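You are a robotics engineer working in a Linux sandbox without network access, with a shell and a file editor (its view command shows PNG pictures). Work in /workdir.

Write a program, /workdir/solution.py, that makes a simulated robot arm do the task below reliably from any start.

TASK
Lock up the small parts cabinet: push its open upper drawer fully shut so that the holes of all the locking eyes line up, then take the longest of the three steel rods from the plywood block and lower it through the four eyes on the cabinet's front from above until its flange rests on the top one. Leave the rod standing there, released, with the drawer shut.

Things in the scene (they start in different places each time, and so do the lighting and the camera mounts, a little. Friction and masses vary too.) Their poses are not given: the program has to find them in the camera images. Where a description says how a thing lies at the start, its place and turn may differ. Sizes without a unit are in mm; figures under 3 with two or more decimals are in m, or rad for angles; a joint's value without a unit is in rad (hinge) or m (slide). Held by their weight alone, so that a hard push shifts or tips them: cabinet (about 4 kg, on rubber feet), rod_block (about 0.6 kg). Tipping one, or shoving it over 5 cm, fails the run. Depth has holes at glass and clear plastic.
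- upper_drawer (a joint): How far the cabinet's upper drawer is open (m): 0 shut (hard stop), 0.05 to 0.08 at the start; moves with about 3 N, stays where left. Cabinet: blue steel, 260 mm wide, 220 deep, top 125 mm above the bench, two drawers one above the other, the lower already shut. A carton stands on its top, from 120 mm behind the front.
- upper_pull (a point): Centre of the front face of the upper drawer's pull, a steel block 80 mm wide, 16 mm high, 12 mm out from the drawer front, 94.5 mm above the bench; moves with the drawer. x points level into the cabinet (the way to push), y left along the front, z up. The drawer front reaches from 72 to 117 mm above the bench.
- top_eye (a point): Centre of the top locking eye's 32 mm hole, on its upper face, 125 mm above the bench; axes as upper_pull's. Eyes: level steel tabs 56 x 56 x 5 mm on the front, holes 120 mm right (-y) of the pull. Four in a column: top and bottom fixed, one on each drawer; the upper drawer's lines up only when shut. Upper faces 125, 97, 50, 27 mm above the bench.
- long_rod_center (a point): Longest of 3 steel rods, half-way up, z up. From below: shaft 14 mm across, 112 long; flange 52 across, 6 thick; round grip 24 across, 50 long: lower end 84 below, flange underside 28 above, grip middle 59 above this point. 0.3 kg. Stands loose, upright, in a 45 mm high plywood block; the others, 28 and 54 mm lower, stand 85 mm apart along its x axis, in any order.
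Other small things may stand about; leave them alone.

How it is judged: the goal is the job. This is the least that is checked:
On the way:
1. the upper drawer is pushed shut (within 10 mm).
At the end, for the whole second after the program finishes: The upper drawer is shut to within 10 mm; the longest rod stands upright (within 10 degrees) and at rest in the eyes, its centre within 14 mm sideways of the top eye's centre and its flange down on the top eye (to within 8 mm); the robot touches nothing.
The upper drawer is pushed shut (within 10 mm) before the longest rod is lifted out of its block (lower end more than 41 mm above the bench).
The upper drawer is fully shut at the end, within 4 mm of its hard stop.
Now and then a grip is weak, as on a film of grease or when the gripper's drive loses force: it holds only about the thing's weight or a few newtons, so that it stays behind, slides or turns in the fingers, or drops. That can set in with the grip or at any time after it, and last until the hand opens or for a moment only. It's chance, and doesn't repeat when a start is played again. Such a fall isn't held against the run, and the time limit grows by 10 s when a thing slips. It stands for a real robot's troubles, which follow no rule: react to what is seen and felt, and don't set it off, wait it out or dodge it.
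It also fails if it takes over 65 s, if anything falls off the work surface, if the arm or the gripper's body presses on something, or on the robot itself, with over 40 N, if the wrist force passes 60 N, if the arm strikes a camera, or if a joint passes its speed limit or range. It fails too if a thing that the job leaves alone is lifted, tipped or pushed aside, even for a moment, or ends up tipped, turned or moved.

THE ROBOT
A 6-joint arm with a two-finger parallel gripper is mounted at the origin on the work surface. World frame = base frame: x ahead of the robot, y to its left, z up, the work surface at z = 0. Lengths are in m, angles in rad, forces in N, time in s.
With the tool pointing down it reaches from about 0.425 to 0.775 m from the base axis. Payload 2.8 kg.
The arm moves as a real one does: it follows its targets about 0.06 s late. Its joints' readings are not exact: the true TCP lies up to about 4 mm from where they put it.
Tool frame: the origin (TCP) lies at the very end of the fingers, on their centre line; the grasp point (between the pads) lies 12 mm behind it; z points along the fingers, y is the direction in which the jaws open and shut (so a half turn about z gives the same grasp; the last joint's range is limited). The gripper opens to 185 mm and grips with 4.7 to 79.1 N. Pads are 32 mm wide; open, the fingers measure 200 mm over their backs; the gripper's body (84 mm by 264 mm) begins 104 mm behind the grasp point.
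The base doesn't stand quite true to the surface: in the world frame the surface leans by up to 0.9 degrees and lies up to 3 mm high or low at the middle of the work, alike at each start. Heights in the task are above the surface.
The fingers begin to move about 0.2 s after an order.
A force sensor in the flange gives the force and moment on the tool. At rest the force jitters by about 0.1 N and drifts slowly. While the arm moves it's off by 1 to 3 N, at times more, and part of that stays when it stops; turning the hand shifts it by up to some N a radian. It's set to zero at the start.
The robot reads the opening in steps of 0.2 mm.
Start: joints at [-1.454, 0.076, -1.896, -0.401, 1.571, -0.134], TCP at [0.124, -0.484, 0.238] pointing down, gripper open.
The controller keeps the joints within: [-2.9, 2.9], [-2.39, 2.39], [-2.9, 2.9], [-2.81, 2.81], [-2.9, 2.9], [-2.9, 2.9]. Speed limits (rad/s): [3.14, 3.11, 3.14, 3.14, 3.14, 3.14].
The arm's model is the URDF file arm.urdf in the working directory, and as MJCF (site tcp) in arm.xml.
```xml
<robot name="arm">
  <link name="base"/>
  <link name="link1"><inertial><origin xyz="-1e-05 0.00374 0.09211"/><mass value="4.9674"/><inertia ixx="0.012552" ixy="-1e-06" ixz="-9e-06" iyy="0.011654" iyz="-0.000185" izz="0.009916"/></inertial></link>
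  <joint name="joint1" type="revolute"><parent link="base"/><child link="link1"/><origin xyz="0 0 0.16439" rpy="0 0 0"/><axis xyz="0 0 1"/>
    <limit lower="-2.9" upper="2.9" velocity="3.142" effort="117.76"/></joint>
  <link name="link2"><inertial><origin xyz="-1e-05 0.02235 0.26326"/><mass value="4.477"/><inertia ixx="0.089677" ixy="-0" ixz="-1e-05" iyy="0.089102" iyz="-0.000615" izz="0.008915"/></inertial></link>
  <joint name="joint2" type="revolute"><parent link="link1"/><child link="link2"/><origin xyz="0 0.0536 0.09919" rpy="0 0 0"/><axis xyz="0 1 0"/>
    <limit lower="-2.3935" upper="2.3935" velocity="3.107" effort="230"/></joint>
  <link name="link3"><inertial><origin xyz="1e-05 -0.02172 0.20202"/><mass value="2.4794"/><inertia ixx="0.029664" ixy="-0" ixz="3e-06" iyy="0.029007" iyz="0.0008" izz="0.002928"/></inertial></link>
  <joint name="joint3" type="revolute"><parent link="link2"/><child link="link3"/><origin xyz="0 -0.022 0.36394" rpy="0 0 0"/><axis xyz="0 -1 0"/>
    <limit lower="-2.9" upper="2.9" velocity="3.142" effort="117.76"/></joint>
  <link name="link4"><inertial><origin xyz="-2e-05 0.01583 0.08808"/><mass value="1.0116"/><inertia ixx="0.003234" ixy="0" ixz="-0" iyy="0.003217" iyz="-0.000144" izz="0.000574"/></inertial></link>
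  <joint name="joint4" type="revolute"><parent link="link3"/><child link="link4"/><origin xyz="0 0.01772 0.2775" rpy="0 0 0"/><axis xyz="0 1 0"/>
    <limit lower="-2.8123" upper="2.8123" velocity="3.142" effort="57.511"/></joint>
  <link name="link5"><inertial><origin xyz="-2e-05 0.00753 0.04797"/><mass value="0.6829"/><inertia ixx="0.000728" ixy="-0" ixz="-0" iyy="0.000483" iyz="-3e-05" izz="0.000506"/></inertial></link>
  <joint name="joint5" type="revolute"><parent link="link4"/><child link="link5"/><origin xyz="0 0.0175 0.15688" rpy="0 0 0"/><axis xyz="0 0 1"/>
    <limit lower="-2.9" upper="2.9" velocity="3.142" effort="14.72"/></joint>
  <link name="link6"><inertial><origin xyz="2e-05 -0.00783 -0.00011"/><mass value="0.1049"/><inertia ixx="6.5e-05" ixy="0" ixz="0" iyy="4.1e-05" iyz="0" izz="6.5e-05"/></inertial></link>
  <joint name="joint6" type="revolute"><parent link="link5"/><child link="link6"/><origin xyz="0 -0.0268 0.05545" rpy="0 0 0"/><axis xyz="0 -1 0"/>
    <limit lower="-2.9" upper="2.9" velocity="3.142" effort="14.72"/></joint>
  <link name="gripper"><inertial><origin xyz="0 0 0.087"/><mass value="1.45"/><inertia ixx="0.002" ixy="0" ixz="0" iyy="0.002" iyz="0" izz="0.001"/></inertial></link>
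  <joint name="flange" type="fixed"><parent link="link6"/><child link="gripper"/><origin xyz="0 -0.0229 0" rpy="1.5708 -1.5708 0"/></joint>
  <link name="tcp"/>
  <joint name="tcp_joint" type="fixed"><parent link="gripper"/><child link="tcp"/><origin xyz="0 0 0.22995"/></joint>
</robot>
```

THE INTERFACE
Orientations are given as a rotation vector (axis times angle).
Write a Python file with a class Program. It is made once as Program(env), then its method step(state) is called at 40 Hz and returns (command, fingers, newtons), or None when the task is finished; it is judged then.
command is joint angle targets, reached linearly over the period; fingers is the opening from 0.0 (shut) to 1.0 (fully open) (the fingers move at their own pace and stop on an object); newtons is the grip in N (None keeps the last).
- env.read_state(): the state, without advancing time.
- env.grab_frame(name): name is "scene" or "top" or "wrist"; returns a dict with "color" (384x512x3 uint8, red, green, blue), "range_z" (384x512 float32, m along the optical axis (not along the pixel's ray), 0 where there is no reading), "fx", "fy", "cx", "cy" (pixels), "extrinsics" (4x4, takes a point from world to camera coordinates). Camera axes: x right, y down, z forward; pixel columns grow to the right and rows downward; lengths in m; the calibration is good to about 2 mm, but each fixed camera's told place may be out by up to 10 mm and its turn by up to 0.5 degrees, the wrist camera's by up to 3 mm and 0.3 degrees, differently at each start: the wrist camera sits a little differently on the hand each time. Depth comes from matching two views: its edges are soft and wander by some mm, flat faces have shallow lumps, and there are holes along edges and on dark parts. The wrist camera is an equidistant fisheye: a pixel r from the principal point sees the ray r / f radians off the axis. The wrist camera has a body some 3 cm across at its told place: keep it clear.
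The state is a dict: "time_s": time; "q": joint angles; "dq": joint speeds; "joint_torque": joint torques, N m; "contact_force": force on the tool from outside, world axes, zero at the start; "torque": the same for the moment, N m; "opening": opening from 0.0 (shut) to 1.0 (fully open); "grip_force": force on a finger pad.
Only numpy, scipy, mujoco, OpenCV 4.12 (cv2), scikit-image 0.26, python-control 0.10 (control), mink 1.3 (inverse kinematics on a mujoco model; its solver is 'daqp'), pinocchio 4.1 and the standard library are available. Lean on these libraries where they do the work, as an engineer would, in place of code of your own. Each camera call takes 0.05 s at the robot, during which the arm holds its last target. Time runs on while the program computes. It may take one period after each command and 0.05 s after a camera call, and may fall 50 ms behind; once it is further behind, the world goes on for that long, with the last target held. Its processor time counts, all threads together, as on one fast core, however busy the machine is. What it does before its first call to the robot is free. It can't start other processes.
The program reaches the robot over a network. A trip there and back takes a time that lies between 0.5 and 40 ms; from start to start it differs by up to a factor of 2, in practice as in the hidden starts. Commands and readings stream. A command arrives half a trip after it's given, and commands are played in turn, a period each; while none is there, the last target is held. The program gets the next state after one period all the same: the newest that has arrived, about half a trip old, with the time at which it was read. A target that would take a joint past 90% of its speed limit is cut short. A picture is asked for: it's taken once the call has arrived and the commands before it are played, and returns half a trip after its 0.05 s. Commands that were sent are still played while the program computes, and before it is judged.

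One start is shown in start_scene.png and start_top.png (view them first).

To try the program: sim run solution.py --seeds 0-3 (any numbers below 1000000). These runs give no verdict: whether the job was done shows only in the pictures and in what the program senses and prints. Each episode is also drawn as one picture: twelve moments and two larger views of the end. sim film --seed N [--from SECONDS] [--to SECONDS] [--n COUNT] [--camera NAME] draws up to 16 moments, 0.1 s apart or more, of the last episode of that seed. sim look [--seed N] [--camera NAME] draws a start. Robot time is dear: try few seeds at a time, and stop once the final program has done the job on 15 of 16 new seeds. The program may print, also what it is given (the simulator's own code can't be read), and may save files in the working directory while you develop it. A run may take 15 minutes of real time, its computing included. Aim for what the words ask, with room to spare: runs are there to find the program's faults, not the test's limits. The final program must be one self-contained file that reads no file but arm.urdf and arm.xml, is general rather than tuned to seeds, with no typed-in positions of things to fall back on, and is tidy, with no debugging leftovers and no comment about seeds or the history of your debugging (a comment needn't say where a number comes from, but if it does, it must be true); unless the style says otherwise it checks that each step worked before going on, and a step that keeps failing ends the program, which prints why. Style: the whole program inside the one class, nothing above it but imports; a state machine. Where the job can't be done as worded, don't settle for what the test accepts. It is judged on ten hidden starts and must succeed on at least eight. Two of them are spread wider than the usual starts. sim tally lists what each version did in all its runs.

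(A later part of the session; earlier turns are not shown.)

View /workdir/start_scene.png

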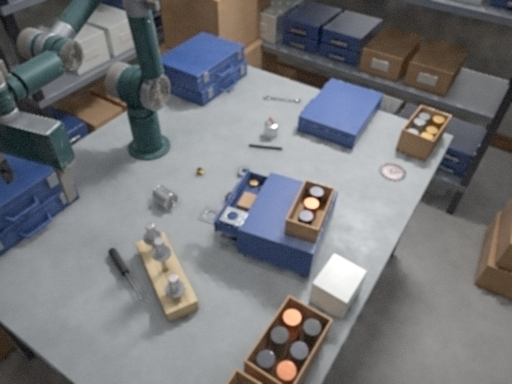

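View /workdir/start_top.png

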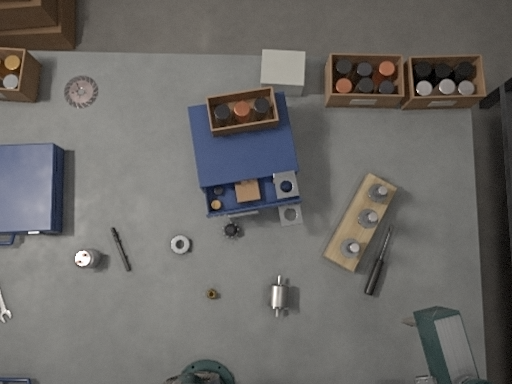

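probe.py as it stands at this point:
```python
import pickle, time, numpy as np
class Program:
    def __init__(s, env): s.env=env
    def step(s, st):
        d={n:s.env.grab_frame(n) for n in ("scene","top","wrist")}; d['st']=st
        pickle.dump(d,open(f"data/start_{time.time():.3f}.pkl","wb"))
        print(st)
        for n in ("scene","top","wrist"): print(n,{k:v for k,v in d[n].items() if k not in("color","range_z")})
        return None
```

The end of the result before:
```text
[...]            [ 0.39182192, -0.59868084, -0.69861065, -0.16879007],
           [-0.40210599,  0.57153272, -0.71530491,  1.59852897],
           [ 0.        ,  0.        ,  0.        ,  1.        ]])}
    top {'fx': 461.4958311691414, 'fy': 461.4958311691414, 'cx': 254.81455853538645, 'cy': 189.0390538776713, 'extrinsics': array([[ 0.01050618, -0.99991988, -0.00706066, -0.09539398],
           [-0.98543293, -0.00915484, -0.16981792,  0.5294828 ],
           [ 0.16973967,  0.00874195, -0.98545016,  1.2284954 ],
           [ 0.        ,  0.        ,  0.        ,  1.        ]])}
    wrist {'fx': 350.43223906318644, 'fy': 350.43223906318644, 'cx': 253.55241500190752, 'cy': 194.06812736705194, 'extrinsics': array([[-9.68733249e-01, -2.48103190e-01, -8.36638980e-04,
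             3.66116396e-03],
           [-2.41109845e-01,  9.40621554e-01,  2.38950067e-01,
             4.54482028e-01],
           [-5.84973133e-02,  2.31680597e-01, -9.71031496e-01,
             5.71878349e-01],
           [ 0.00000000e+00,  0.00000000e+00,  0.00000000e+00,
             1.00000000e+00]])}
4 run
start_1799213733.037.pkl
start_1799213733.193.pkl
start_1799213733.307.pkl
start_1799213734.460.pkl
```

```bash
cd /workdir; cat > lib.py <<'E'
import numpy as np, cv2, pickle, glob, mujoco
np.set_printoptions(precision=4,suppress=True,linewidth=150)
m=mujoco.MjModel.from_xml_path('arm.xml'); dd=mujoco.MjData(m)
def fk(q):
    dd.qpos[:]=q; mujoco.mj_kinematics(m,dd); T=np.eye(4); T[:3,:3]=dd.site_xmat[0].reshape(3,3); T[:3,3]=dd.site_xpos[0]; return T
def cloud(f,fish=False):
    v,u=np.mgrid[:384,:512]; x=(u-f['cx'])/f['fx']; y=(v-f['cy'])/f['fy']
    if fish:
        r=np.hypot(x,y)+1e-9; k=np.tan(r)/r; x=x*k;y=y*k
    z=f['range_z']; P=np.stack([x*z,y*z,z],-1); T=np.linalg.inv(f['extrinsics'])
    W=P@T[:3,:3].T+T[:3,3]; W[z==0]=np.nan; return W
def hm(Z,lo=-0.01,hi=0.2):
    im=cv2.applyColorMap(np.clip((np.nan_to_num(Z)-lo)/(hi-lo)*255,0,255).astype(np.uint8),cv2.COLORMAP_TURBO); im[np.isnan(Z)]=0; return im
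E
python -c "
from lib import *
fs=sorted(glob.glob('data/start*'))
rows=[]
for f in fs[:2]:
    d=pickle.load(open(f,'rb'))
    T=fk(d['st']['q']); print(T); print(np.linalg.inv(T)@np.linalg.inv(d['wrist']['extrinsics']))
    rows.append(np.hstack([d[n]['color'][...,::-1] for n in ('scene','top','wrist')]))
    rows.append(np.hstack([hm(cloud(d[n],n=='wrist')[...,2]) for n in ('scene','top','wrist')]))
cv2.imwrite('m.png',np.vstack(rows))
d=pickle.load(open(fs[0],'rb'))
a=np.vstack([d['top']['color'][50:230,90:350,::-1],hm(cloud(d['top'])[50:230,90:350,2])])
cv2.imwrite('m2.png',cv2.resize(a,None,fx=4,fy=4,interpolation=cv2.INTER_NEAREST))
"
```

View /workdir/m.png

View /workdir/m2.png

```text
[[ 0.2482 -0.9687 -0.0002  0.1241]
 [-0.9687 -0.2482  0.0019 -0.4839]
 [-0.0019 -0.0003 -1.      0.2377]
 [ 0.      0.      0.      1.    ]]
[[-0.0001 -0.9715 -0.2371  0.078 ]
 [ 1.      0.0001 -0.0006 -0.0032]
 [ 0.0006 -0.2371  0.9715 -0.2092]
 [ 0.      0.      0.      1.    ]]
[[ 0.2482 -0.9687 -0.0002  0.1241]
 [-0.9687 -0.2482  0.0019 -0.4839]
 [-0.0019 -0.0003 -1.      0.2377]
 [ 0.      0.      0.      1.    ]]
[[-0.0001 -0.9715 -0.2371  0.078 ]
 [ 1.      0.0001 -0.0005 -0.0032]
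 [ 0.0005 -0.2371  0.9715 -0.2092]
 [ 0.      0.      0.      1.    ]]
```

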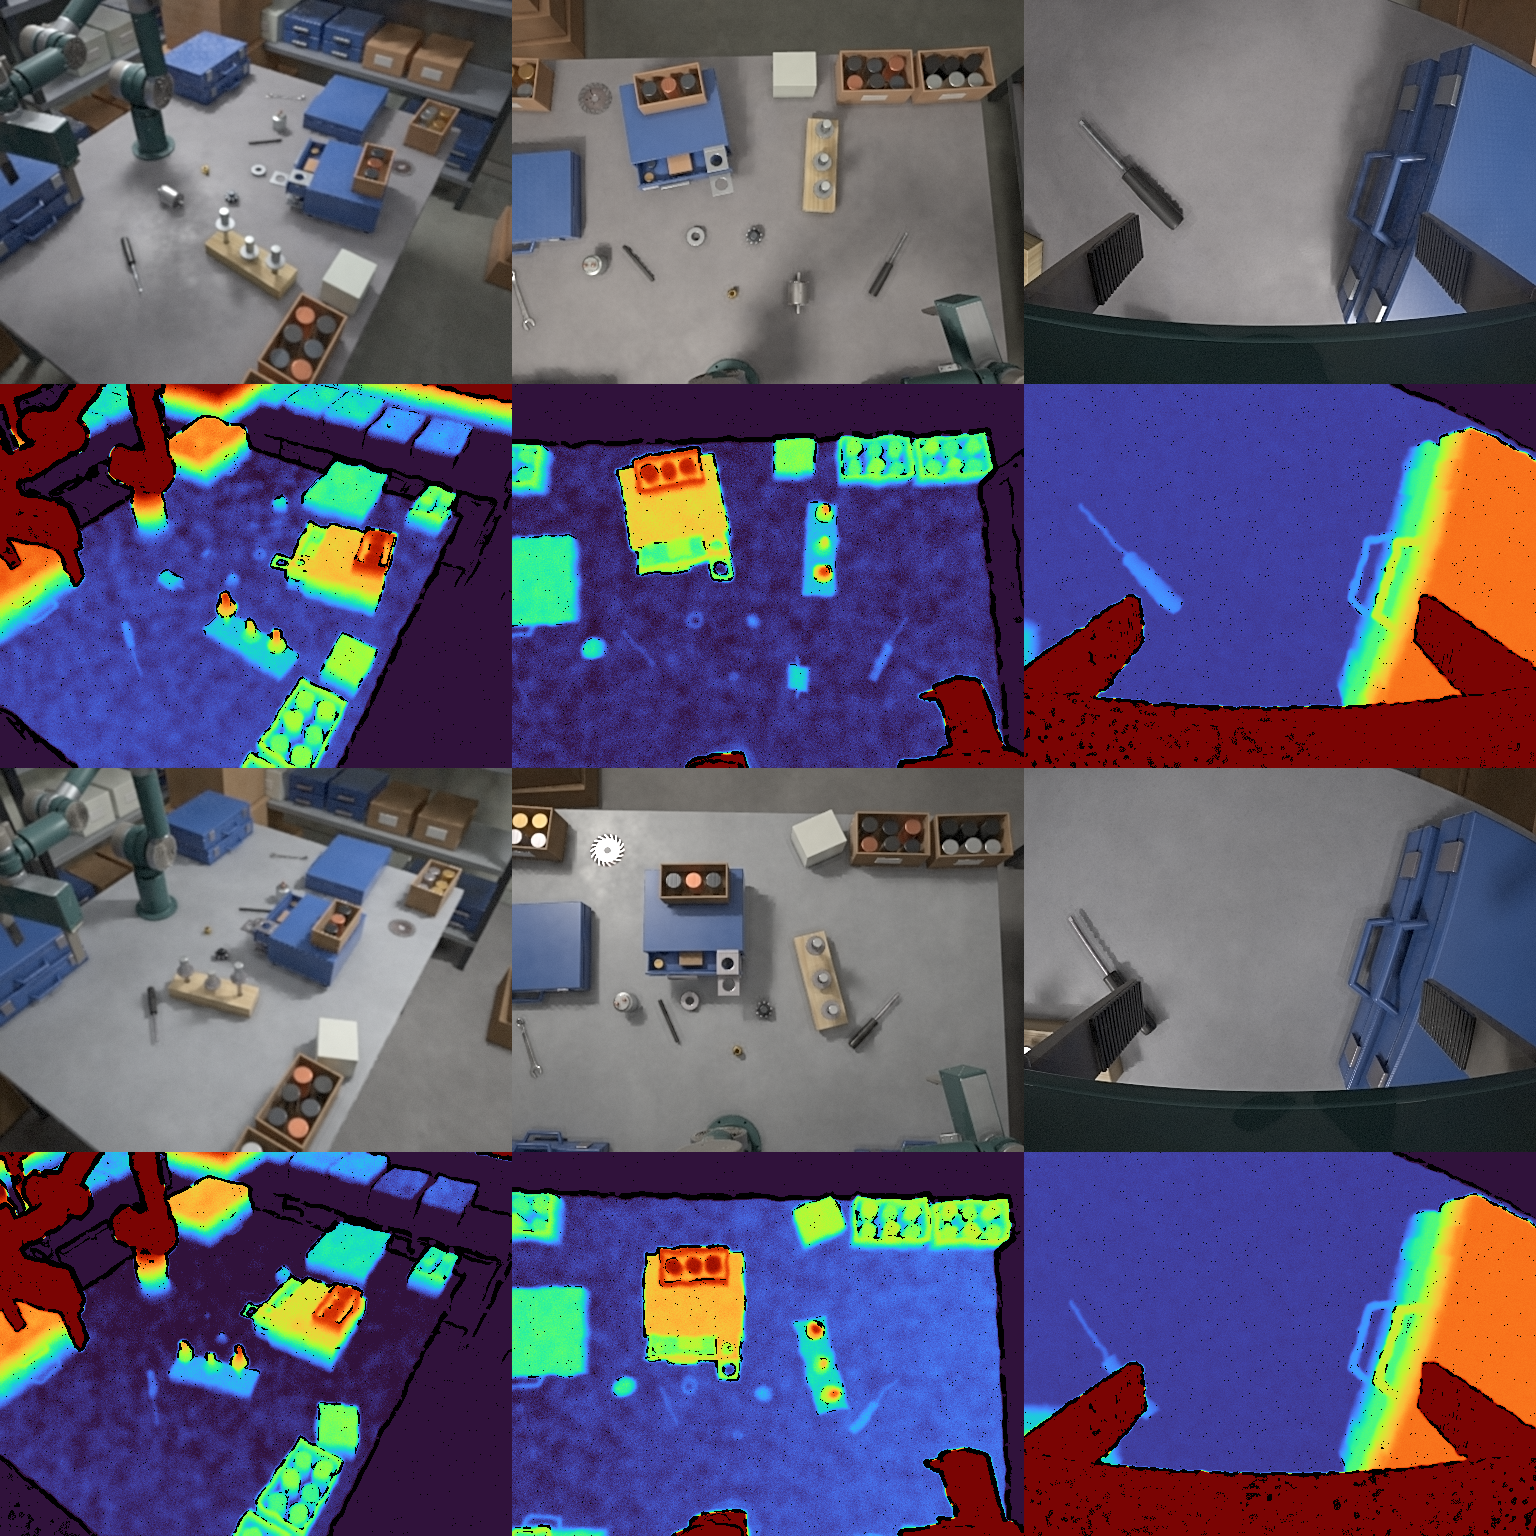

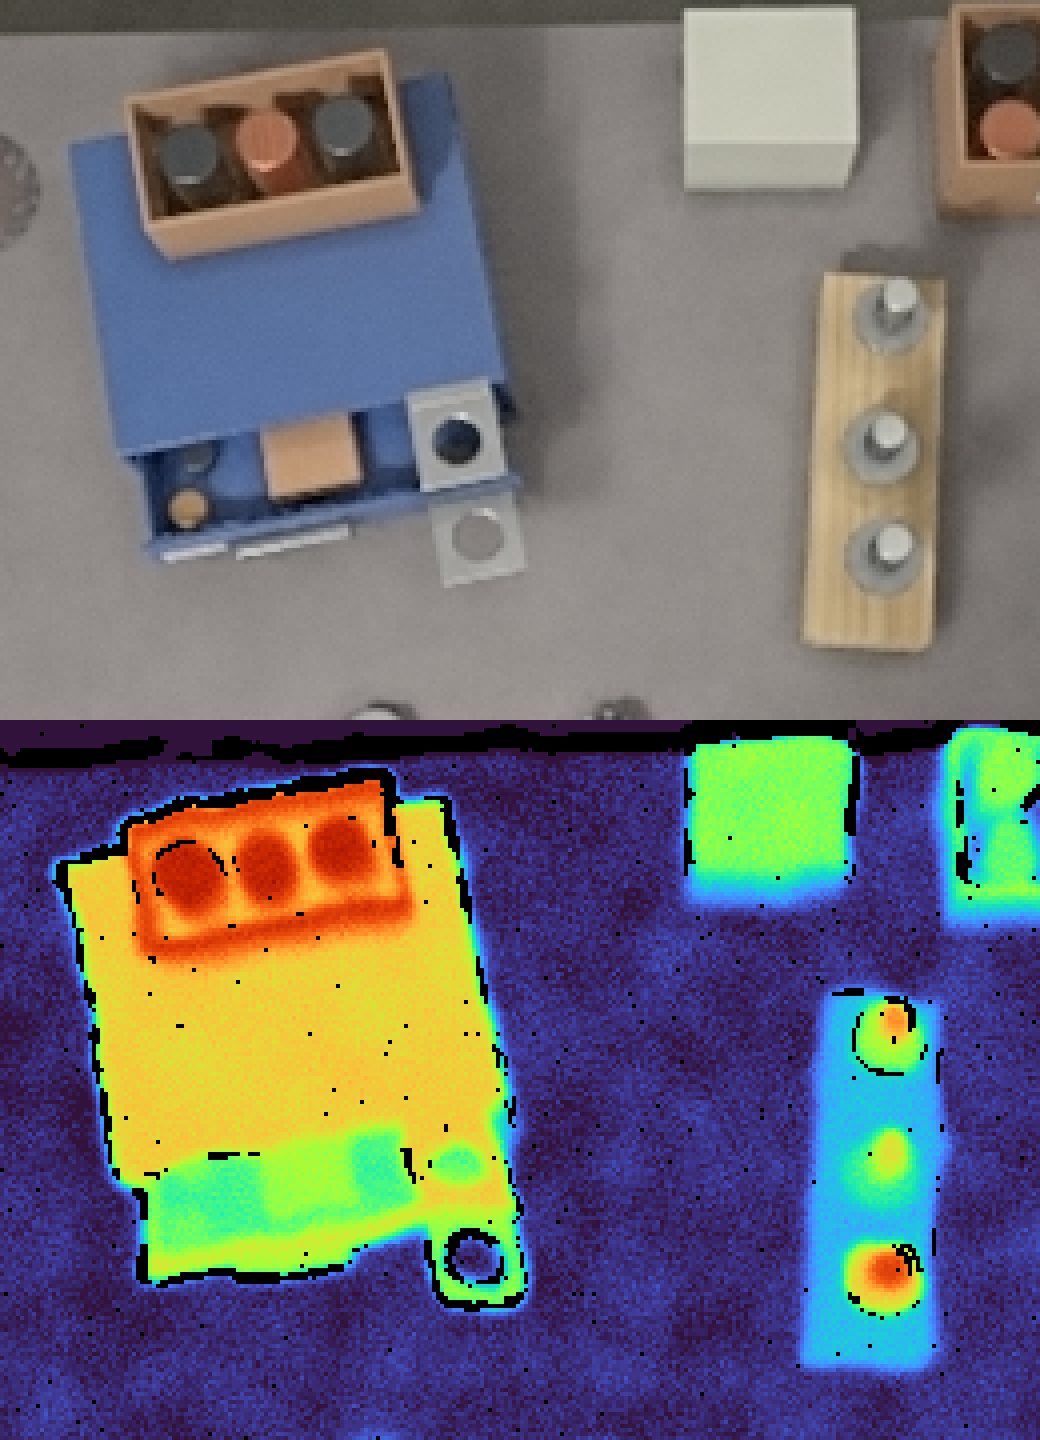

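```bash
cd /workdir; cat > t1.py <<'E'
from lib import *
from scipy import ndimage as ni
rows=[]
for f in sorted(glob.glob('data/start*')):
    d=pickle.load(open(f,'rb')); fr=d['top']; W=cloud(fr); ok=~np.isnan(W[...,2])
    P=W[ok]; s=(abs(P[:,2])<.03)&(P[:,0]>.2)&(P[:,0]<.85)&(abs(P[:,1])<.5); Q=P[s][::7]
    k=np.ones(len(Q),bool)
    for t in (.015,.008,.006,.006):
        A=np.c_[Q[:,:2],np.ones(len(Q))]; c=np.linalg.lstsq(A[k],Q[k,2],rcond=None)[0]; k=abs(A@c-Q[:,2])<t
    print('plane',c, (A@c-Q[:,2])[k].std())
    H=W[...,2]-W[...,:2]@c[:2]-c[2]
    hsv=cv2.cvtColor(fr['color'],cv2.COLOR_RGB2HSV)
    blue=(hsv[...,0]>95)&(hsv[...,0]<130)&(hsv[...,1]>60)&(abs(H-.125)<.012)
    wood=(hsv[...,0]>8)&(hsv[...,0]<35)&(hsv[...,1]>55)&(abs(H-.045)<.012)
    im=fr['color'][...,::-1].copy()
    for mk,col in ((blue,(0,255,0)),(wood,(0,0,255))):
        mk=ni.binary_opening(mk,np.ones((2,2)))
        L,n=ni.label(ni.binary_closing(mk,np.ones((3,3))))
        for i in range(1,n+1):
            s=(L==i)&mk
            if s.sum()>200: print(col,s.sum(),np.array([*sum(map(list,cv2.minAreaRect(W[s][:,:2].astype('f4'))[:2]),[])]),cv2.minAreaRect(W[s][:,:2].astype('f4'))[2],np.median(H[s]),np.median(hsv[s],0))
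        im[mk]=col
    rows.append(im)
cv2.imwrite('m.png',np.vstack([np.hstack(rows[:2]),np.hstack(rows[2:])]))
E
python t1.py
```

View /workdir/m.png

```text
plane [-0.0019 -0.0018 -0.0018] 0.0028010326121025862
(0, 255, 0) 4827 [0.7144 0.1534 0.2231 0.2575] 10.195077896118164 0.12511522697939517 [110. 110. 157.]
(0, 0, 255) 236 [0.816  0.5468 0.0656 0.1499] 56.45676803588867 0.0443513179946137 [ 13. 108.  92.]
(0, 0, 255) 1539 [ 0.5912 -0.2502  0.0877  0.263 ] 84.46894073486328 0.04552202579532704 [ 19.  81. 184.]
plane [-0.0002 -0.0141  0.0069] 0.0027780629697697736
(0, 255, 0) 4517 [0.6165 0.1047 0.2131 0.2593] 4.4179229736328125 0.12518194968301732 [111.  87. 150.]
(0, 0, 255) 211 [0.8354 0.5191 0.0501 0.1301] 63.9267578125 0.044195090749891974 [ 15. 100.  75.]
(0, 0, 255) 1466 [ 0.4492 -0.2386  0.2558  0.0821] 14.9301176071167 0.04532357787063883 [ 18.  70. 175.]
plane [-0.0006 -0.0056 -0.0025] 0.0027525281367384888
(0, 255, 0) 4887 [0.676  0.1065 0.2614 0.215 ] 79.86994934082031 0.125279630204487 [109.  98. 134.]
(0, 0, 255) 231 [0.8325 0.5324 0.0584 0.1325] 63.91257858276367 0.04438699372915246 [ 15.  93. 115.]
(0, 0, 255) 1520 [ 0.4406 -0.2325  0.2517  0.0852] 19.424224853515625 0.044260863636351365 [ 20.  70. 164.]
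plane [ 0.0044 -0.0071  0.0094] 0.0027958350523467476
(0, 255, 0) 4974 [0.6834 0.0807 0.2573 0.2188] 80.66852569580078 0.12530802833004154 [112.  86. 146.]
(0, 0, 255) 214 [0.8386 0.5285 0.061  0.1325] 56.06414031982422 0.04480472828802068 [ 15. 108.  86.]
(0, 0, 255) 1574 [ 0.5217 -0.2389  0.2624  0.0857] 7.28123664855957 0.04485695197566808 [ 18.  73. 201.]
```

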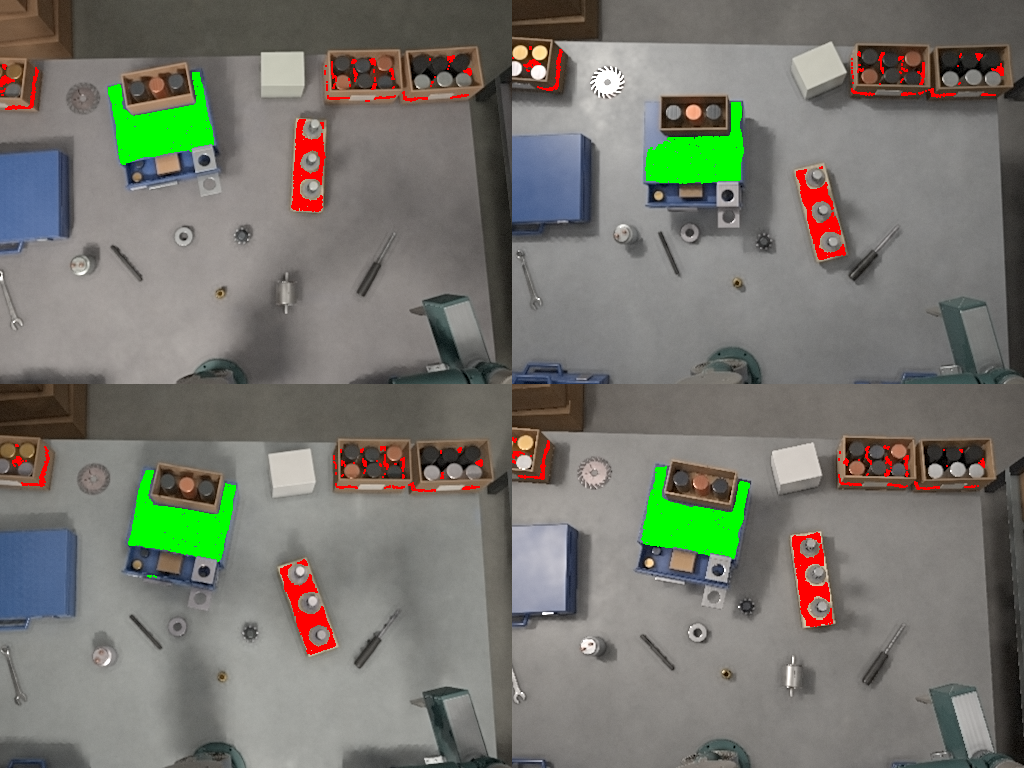

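```bash
cd /workdir; cat > probe.py <<'E'
import pickle, time, numpy as np, cv2, mujoco, mink
from scipy import ndimage as ni
from scipy.spatial.transform import Rotation as Rot
def cloud(f,fish=False):
    v,u=np.mgrid[:384,:512]; x=(u-f['cx'])/f['fx']; y=(v-f['cy'])/f['fy']
    z=f['range_z']; P=np.stack([x*z,y*z,z],-1); T=np.linalg.inv(f['extrinsics'])
    W=P@T[:3,:3].T+T[:3,3]; W[z==0]=np.nan; return W
class Program:
    def __init__(s, env):
        s.env=env; s.m=mujoco.MjModel.from_xml_path('arm.xml'); s.c=mink.Configuration(s.m)
        s.task=mink.FrameTask('tcp','site',1.,.3,lm_damping=1e-3); s.g=s.run(); s.f=1.; s.n=40; s.log=[]; s.fr={}
    def ik(s,p,R,q):
        s.c.update(q); s.task.set_target(mink.SE3.from_rotation_and_translation(mink.SO3.from_matrix(R),np.array(p)))
        for i in range(50):
            v=mink.solve_ik(s.c,[s.task],1.,'daqp',1e-6); s.c.integrate_inplace(v,1.)
            if abs(v).max()<1e-4: break
        return s.c.q.copy()
    def down(s,a): return np.array([[np.cos(a),np.sin(a),0],[np.sin(a),-np.cos(a),0],[0,0,-1]])
    def go(s,p,a,T,name=None):
        q0=s.q; q1=s.ik(p,s.down(a),q0); n=int(T*40); print(name,p,q1)
        for i in range(1,n+1):
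            t=i/n; s.q=q0+(q1-q0)*t**3*(10-15*t+6*t*t); yield
        for i in range(12): yield
        if name: s.fr[name]=dict(s.env.grab_frame('wrist'),st=s.env.read_state())
    def run(s):
        s.q=s.st['q']; fr=s.fr['top']=s.env.grab_frame('top');W=cloud(fr); H=W[...,2]; hsv=cv2.cvtColor(fr['color'],cv2.COLOR_RGB2HSV)
        blue=(hsv[...,0]>95)&(hsv[...,0]<130)&(hsv[...,1]>60)&(abs(H-.125)<.015)
        wood=(hsv[...,0]>8)&(hsv[...,0]<35)&(hsv[...,1]>55)&(abs(H-.045)<.015)
        o=[]
        for mk in (blue,wood):
            mk=ni.binary_opening(mk,np.ones((3,3))); L,n=ni.label(mk); k=np.argmax(np.bincount(L[mk]))
            c,sz,a=cv2.minAreaRect(W[L==k][:,:2].astype('f4')); a=np.radians((a+45)%90-45); o.append((np.array(c),a))
        (c,a),(b,ba)=o; x=np.array([np.cos(a),np.sin(a)]); y=np.array([-x[1],x[0]])
        e=c-.14*x-.096*y
        yield from s.go([.2,-.48,.32],-1.2,.7)
        yield from s.go([*b,.27],ba,1.5,'block')
        yield from s.go([*b,.22],ba,.6,'block2')
        yield from s.go([*(e+.04*y-.02*x),.25],a,1.3,'cab')
        yield from s.go([*e,.17],a,.8,'eye')
        s.f=0
        for i in range(60): yield
        s.fr['closed']=dict(s.env.grab_frame('wrist'),st=s.env.read_state())
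        s.fr['scene']=s.env.grab_frame('scene')
        pickle.dump((s.fr,s.log),open(f"data/w_{time.time():.3f}.pkl","wb"))
    def step(s, st):
        s.st=st
        try: next(s.g)
        except StopIteration: return None
        s.log.append((st,s.q)); return s.q,s.f,s.n
E
sim run probe.py --seeds 1-2; python -c "
from lib import *
rows=[]
for f in sorted(glob.glob('data/w_*')):
    d,log=pickle.load(open(f,'rb')); N=('block','cab','eye','closed')
    rows.append(np.hstack([d[n]['color'][...,::-1] for n in N]))
    rows.append(np.hstack([hm(cloud(d[n],1)[...,2]) for n in N]))
cv2.imwrite('m.png',np.vstack(rows))"
```

View /workdir/m.png

```text
seed 1: ran (9.76 s)
  peaks (forces smoothed over 0.04 s; joint_speed as a share of its limit): {'wrist_N': 2.22, 'joint_speed': 0.32}
  printed:
    None [0.2, -0.48, 0.32] [-1.30486115  0.07470115 -1.59302205 -0.09692727  1.57079267 -0.10486482]
    block [np.float64(0.5920337438583374), np.float64(-0.24944929778575897), 0.27] [-0.50296703  0.43292584 -1.29817418 -0.16030519  1.57079297 -0.41784369]
    block2 [np.float64(0.5920337438583374), np.float64(-0.24944929778575897), 0.22] [-0.50296703  0.46674168 -1.43032812 -0.32627497  1.57079297 -0.41784369]
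    cab [np.float64(0.5648825045252835), np.float64(0.07016353256954261), 0.25] [ 0.00591717  0.24806885 -1.64059135 -0.31786449  1.5707927  -0.16635981]
    eye [np.float64(0.5914433544700443), np.float64(0.034184076622962425), 0.17] [-0.05529635  0.40136258 -1.73601237 -0.56657945  1.57079275 -0.22757332]
seed 2: stopped at 1.76 s: the arm or the gripper's body pressed on something with over 40 N (gripper body/arm wrist3 on middle_rod_c1) (1.76 s)
  peaks (forces smoothed over 0.04 s; joint_speed as a share of its limit): {'wrist_N': 57.32, 'joint_speed': 0.97}
  printed:
    None [0.2, -0.48, 0.32] [-1.30486115  0.07470115 -1.59302205 -0.09692727  1.57079267 -0.10486482]
    block [np.float64(0.8400229811668396), np.float64(0.5293796062469482), 0.27] [ 0.9647101   2.32498383 -0.36989459  2.8123      1.84313744 -2.88309526]
seed 1 drawn, picture: /workdir/pics/film_6_1.png
seed 2 drawn, picture: /workdir/pics/film_6_2.png
2 run
```

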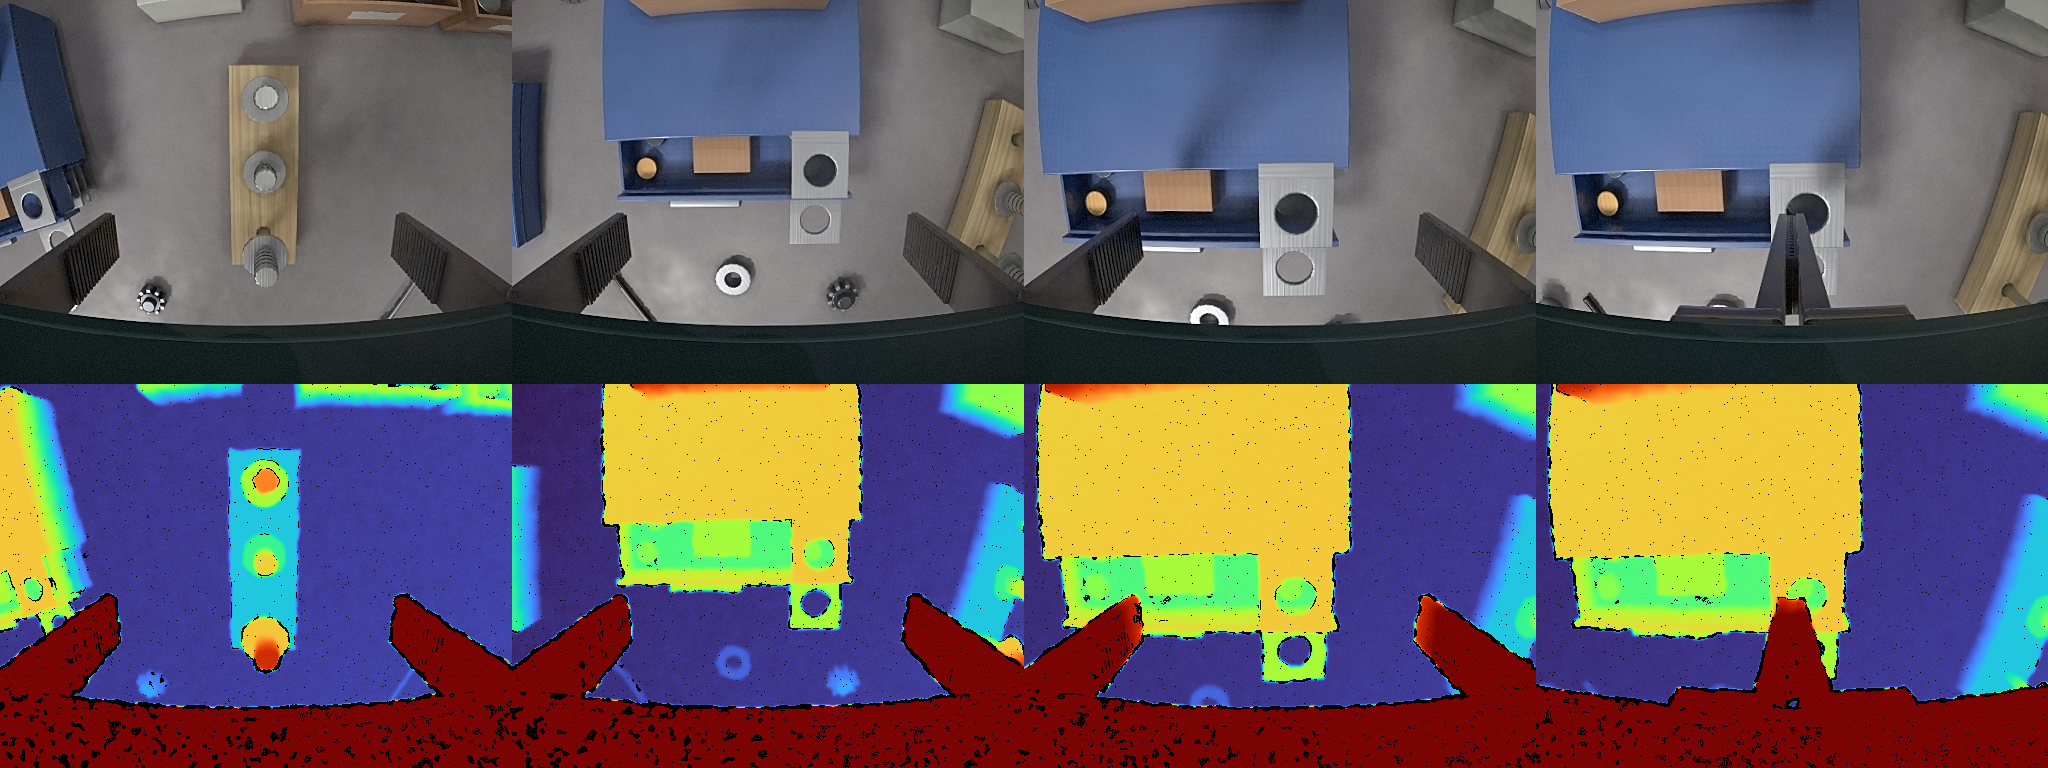

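```bash
cd /workdir; cat >> lib.py <<'E'
def proj(f,P):
    C=P@f['extrinsics'][:3,:3].T+f['extrinsics'][:3,3]; r=np.hypot(C[...,0],C[...,1])+1e-12; th=np.arctan2(r,C[...,2])
    return (f['cx']+f['fx']*th*C[...,0]/r).astype('f4'),(f['cy']+f['fy']*th*C[...,1]/r).astype('f4')
E
cat > t2.py <<'E'
from lib import *
import matplotlib; matplotlib.use('Agg'); import matplotlib.pyplot as plt
E
python t2.py; cat > t2.py <<'E'
from lib import *
d,log=pickle.load(open(sorted(glob.glob('data/w_*'))[0],'rb'))
rows=[]
a=.172; x=np.array([np.cos(a),np.sin(a),0]); y=np.array([-x[1],x[0],0])
for n in ('cab','eye'):
    f=d[n]; W=cloud(f,1); s=abs(W[...,2]-.125)<.01; z=np.median(W[s][:,2]); print(z, np.median(W[abs(W[...,2])<.01][:,2]))
    i,j=np.mgrid[:400,:640]; P=np.array([.5914,.0342,z])+(.07-i[...,None]*.0005)*x+(.25-j[...,None]*.0005)*y
    u,v=proj(f,P); c=cv2.remap(f['color'][...,::-1],u,v,cv2.INTER_CUBIC); h=hm(cv2.remap(W[...,2].astype('f4'),u,v,cv2.INTER_NEAREST),.06,.14)
    rows.append(np.hstack([c,h]))
f=d['closed']; T=np.linalg.inv(fk(f['st']['q'])); W=cloud(f,1)@T[:3,:3].T+T[:3,3]; P=W[W[...,2]<.01]; print(f['st']['opening'])
im=np.zeros((400,1280,3),np.uint8)
for k,(A,B) in enumerate(((0,2),(1,2))):
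    u=(P[:,A]*2000+320+640*k).astype(int); v=(P[:,B]*2000+350).astype(int); s=(u>=0)&(u<1280)&(v>=0)&(v<400); im[v[s],u[s]]=255
    cv2.line(im,(320+640*k,0),(320+640*k,400),(0,0,255))
cv2.line(im,(0,350),(1280,350),(0,0,255))
rows.append(im)
cv2.imwrite('m.png',np.vstack(rows))
for z in np.arange(-.1,0,.01):
    s=(abs(P[:,2]-z)<.003)&(abs(P[:,1])<.04); print(round(z,3),np.median(P[s,0]),np.percentile(P[s,1],[2,98]))
F=np.array([l[0]['contact_force'] for l in log]); print(F[::10])
print([ (round(l[0]['time_s'],3),round(l[0]['opening'],3)) for l in log[-60::4]])
cv2.imwrite('m2.png',np.hstack([cv2.resize(d['block2']['color'][:,130:400,::-1],None,fx=2.5,fy=2.5),cv2.resize(hm(cloud(d['block2'],1)[:,130:400,2]),None,fx=2.5,fy=2.5),cv2.resize(d['scene']['color'][:,150:400,::-1],None,fx=2.5,fy=2.5)]))
E
python t2.py
```

View /workdir/m.png

View /workdir/m2.png

```text
0.12339381684898654 -0.0003557807177987926
0.12383176942943028 0.00027743410350947184
0.0025679921985047134
-0.1 0.014803015479031068 [-0.0254  0.0299]
-0.09 0.014814188864039513 [-0.0149  0.0104]
-0.08 0.015064329169963475 [-0.0144  0.0116]
-0.07 0.008128688310328758 [-0.012   0.0078]
-0.06 0.014323362367347658 [-0.013   0.0107]
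-0.05 0.01488181636629482 [-0.014   0.0085]
-0.04 0.014943113078147108 [-0.014   0.0083]
-0.03 0.014717052374708994 [-0.012   0.0101]
-0.02 0.014242737845226838 [-0.0129  0.0097]
-0.01 0.013787417676994429 [-0.0137  0.0093]
[[ 0.      0.      0.    ]
 [-1.3488  0.7932 -1.0785]
 [ 1.9926  1.3077  1.8303]
 [ 0.8799  1.4164  0.5252]
 [ 0.3088  0.5908  0.168 ]
 [-1.0779  0.2592  2.2144]
 [-1.0934  1.0678 -0.671 ]
 [ 1.4     2.4385  1.3247]
 [ 2.7519  4.1161 -0.2595]
 [ 4.1952  7.0215  0.3455]
 [ 2.3689  6.6867 -0.5413]
 [ 1.3399  6.1213 -0.3238]
 [ 2.0628  6.4278  1.9239]
 [ 2.1385  5.151   0.0458]
 [ 2.127   6.0107  0.072 ]
 [ 1.6559  6.3586 -0.5373]
 [ 1.8872  3.1426 -1.1079]
 [ 2.2236  4.5691  0.2187]
 [ 2.6687  6.4178  0.8573]
 [ 0.8126  7.7987  0.9352]
 [ 1.4772  8.2609  0.2532]
 [ 1.36    7.0067  0.2688]
 [ 0.2557  7.2097  0.4947]
 [ 2.112   6.9976  1.3972]
 [ 1.65    6.5404 -1.3574]
 [ 1.9488  7.0499  0.062 ]
 [ 1.6732  7.2904  0.1061]
 [ 1.9807  7.3113  0.1695]
 [ 1.8365  7.2762  0.1461]
 [ 1.8416  7.2287  0.1432]
 [ 1.9162  7.2237  0.1708]
 [ 1.9384  7.4269  0.2544]]
[(6.708, 1.0), (6.892, 1.0), (6.992, 1.0), (7.092, 0.959), (7.192, 0.865), (7.292, 0.764), (7.392, 0.663), (7.492, 0.561), (7.592, 0.459), (7.692, 0.357), (7.792, 0.255), (7.892, 0.153), (7.992, 0.051), (8.092, 0.006), (8.192, 0.003)]
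```

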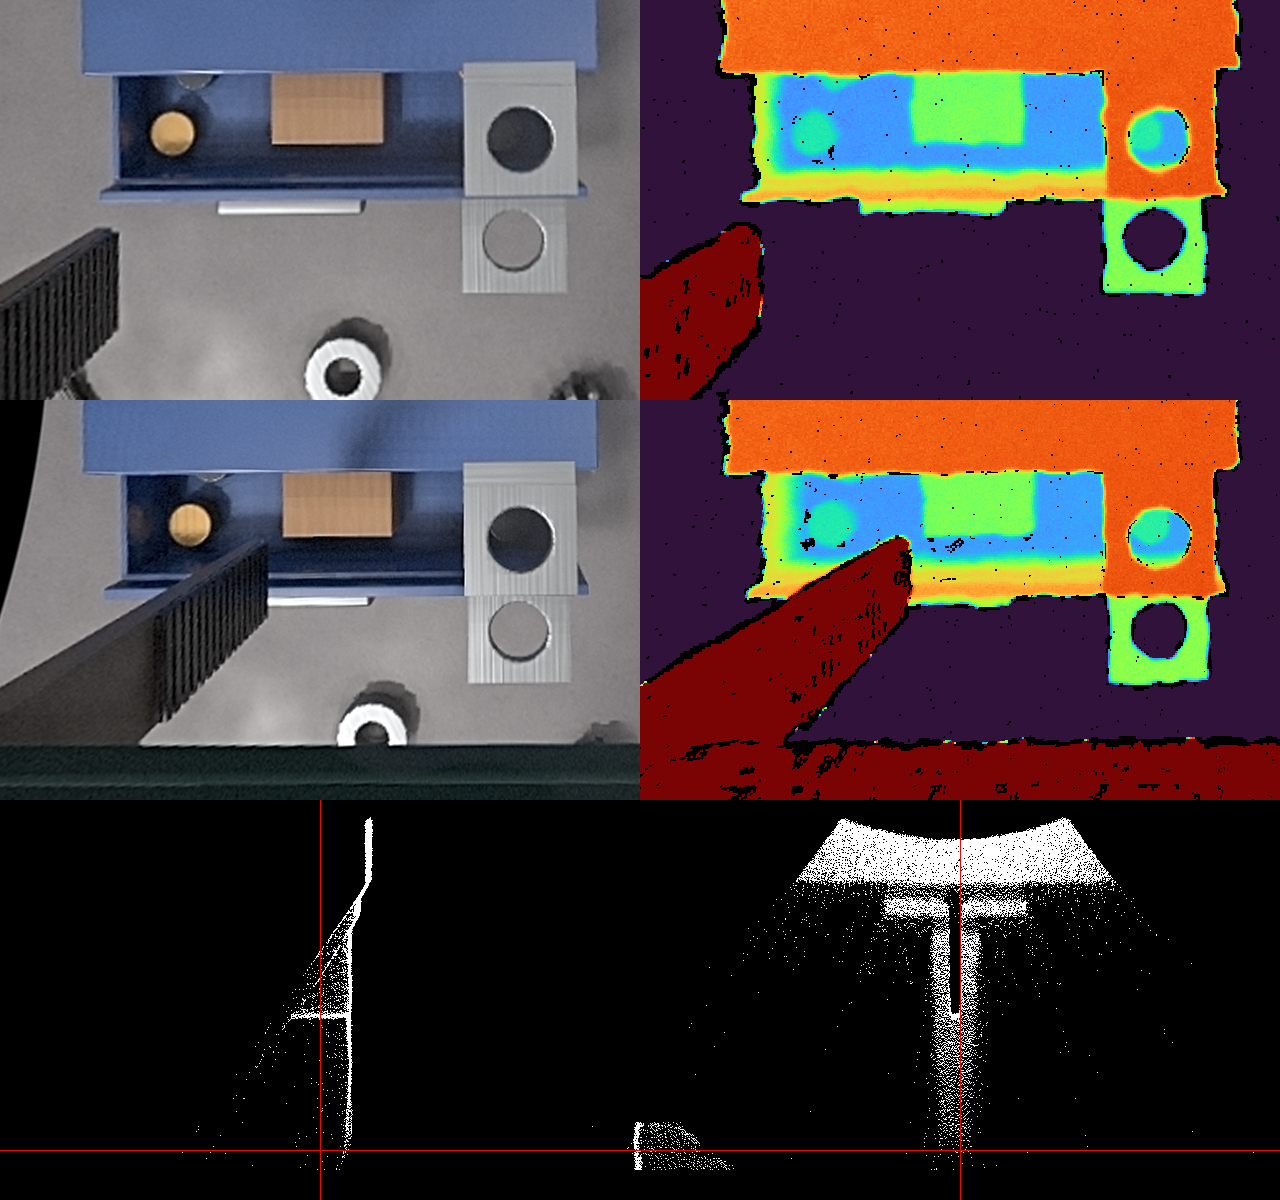

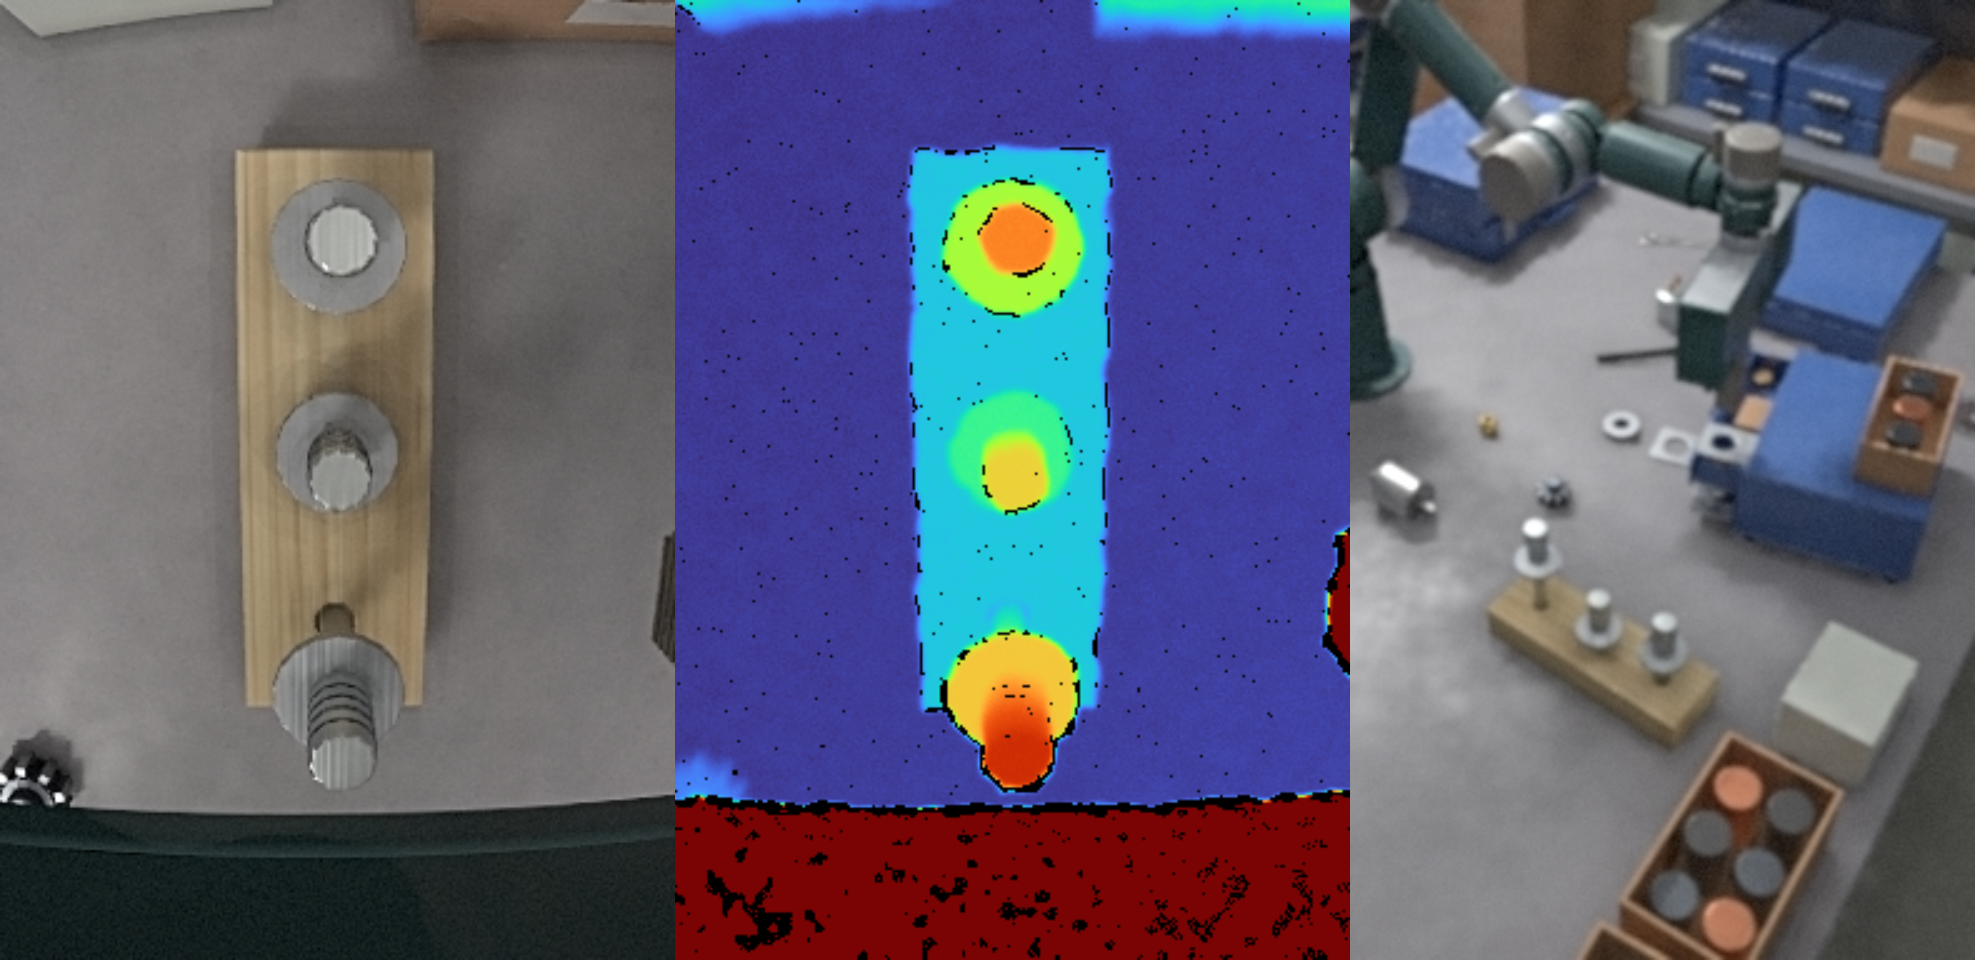

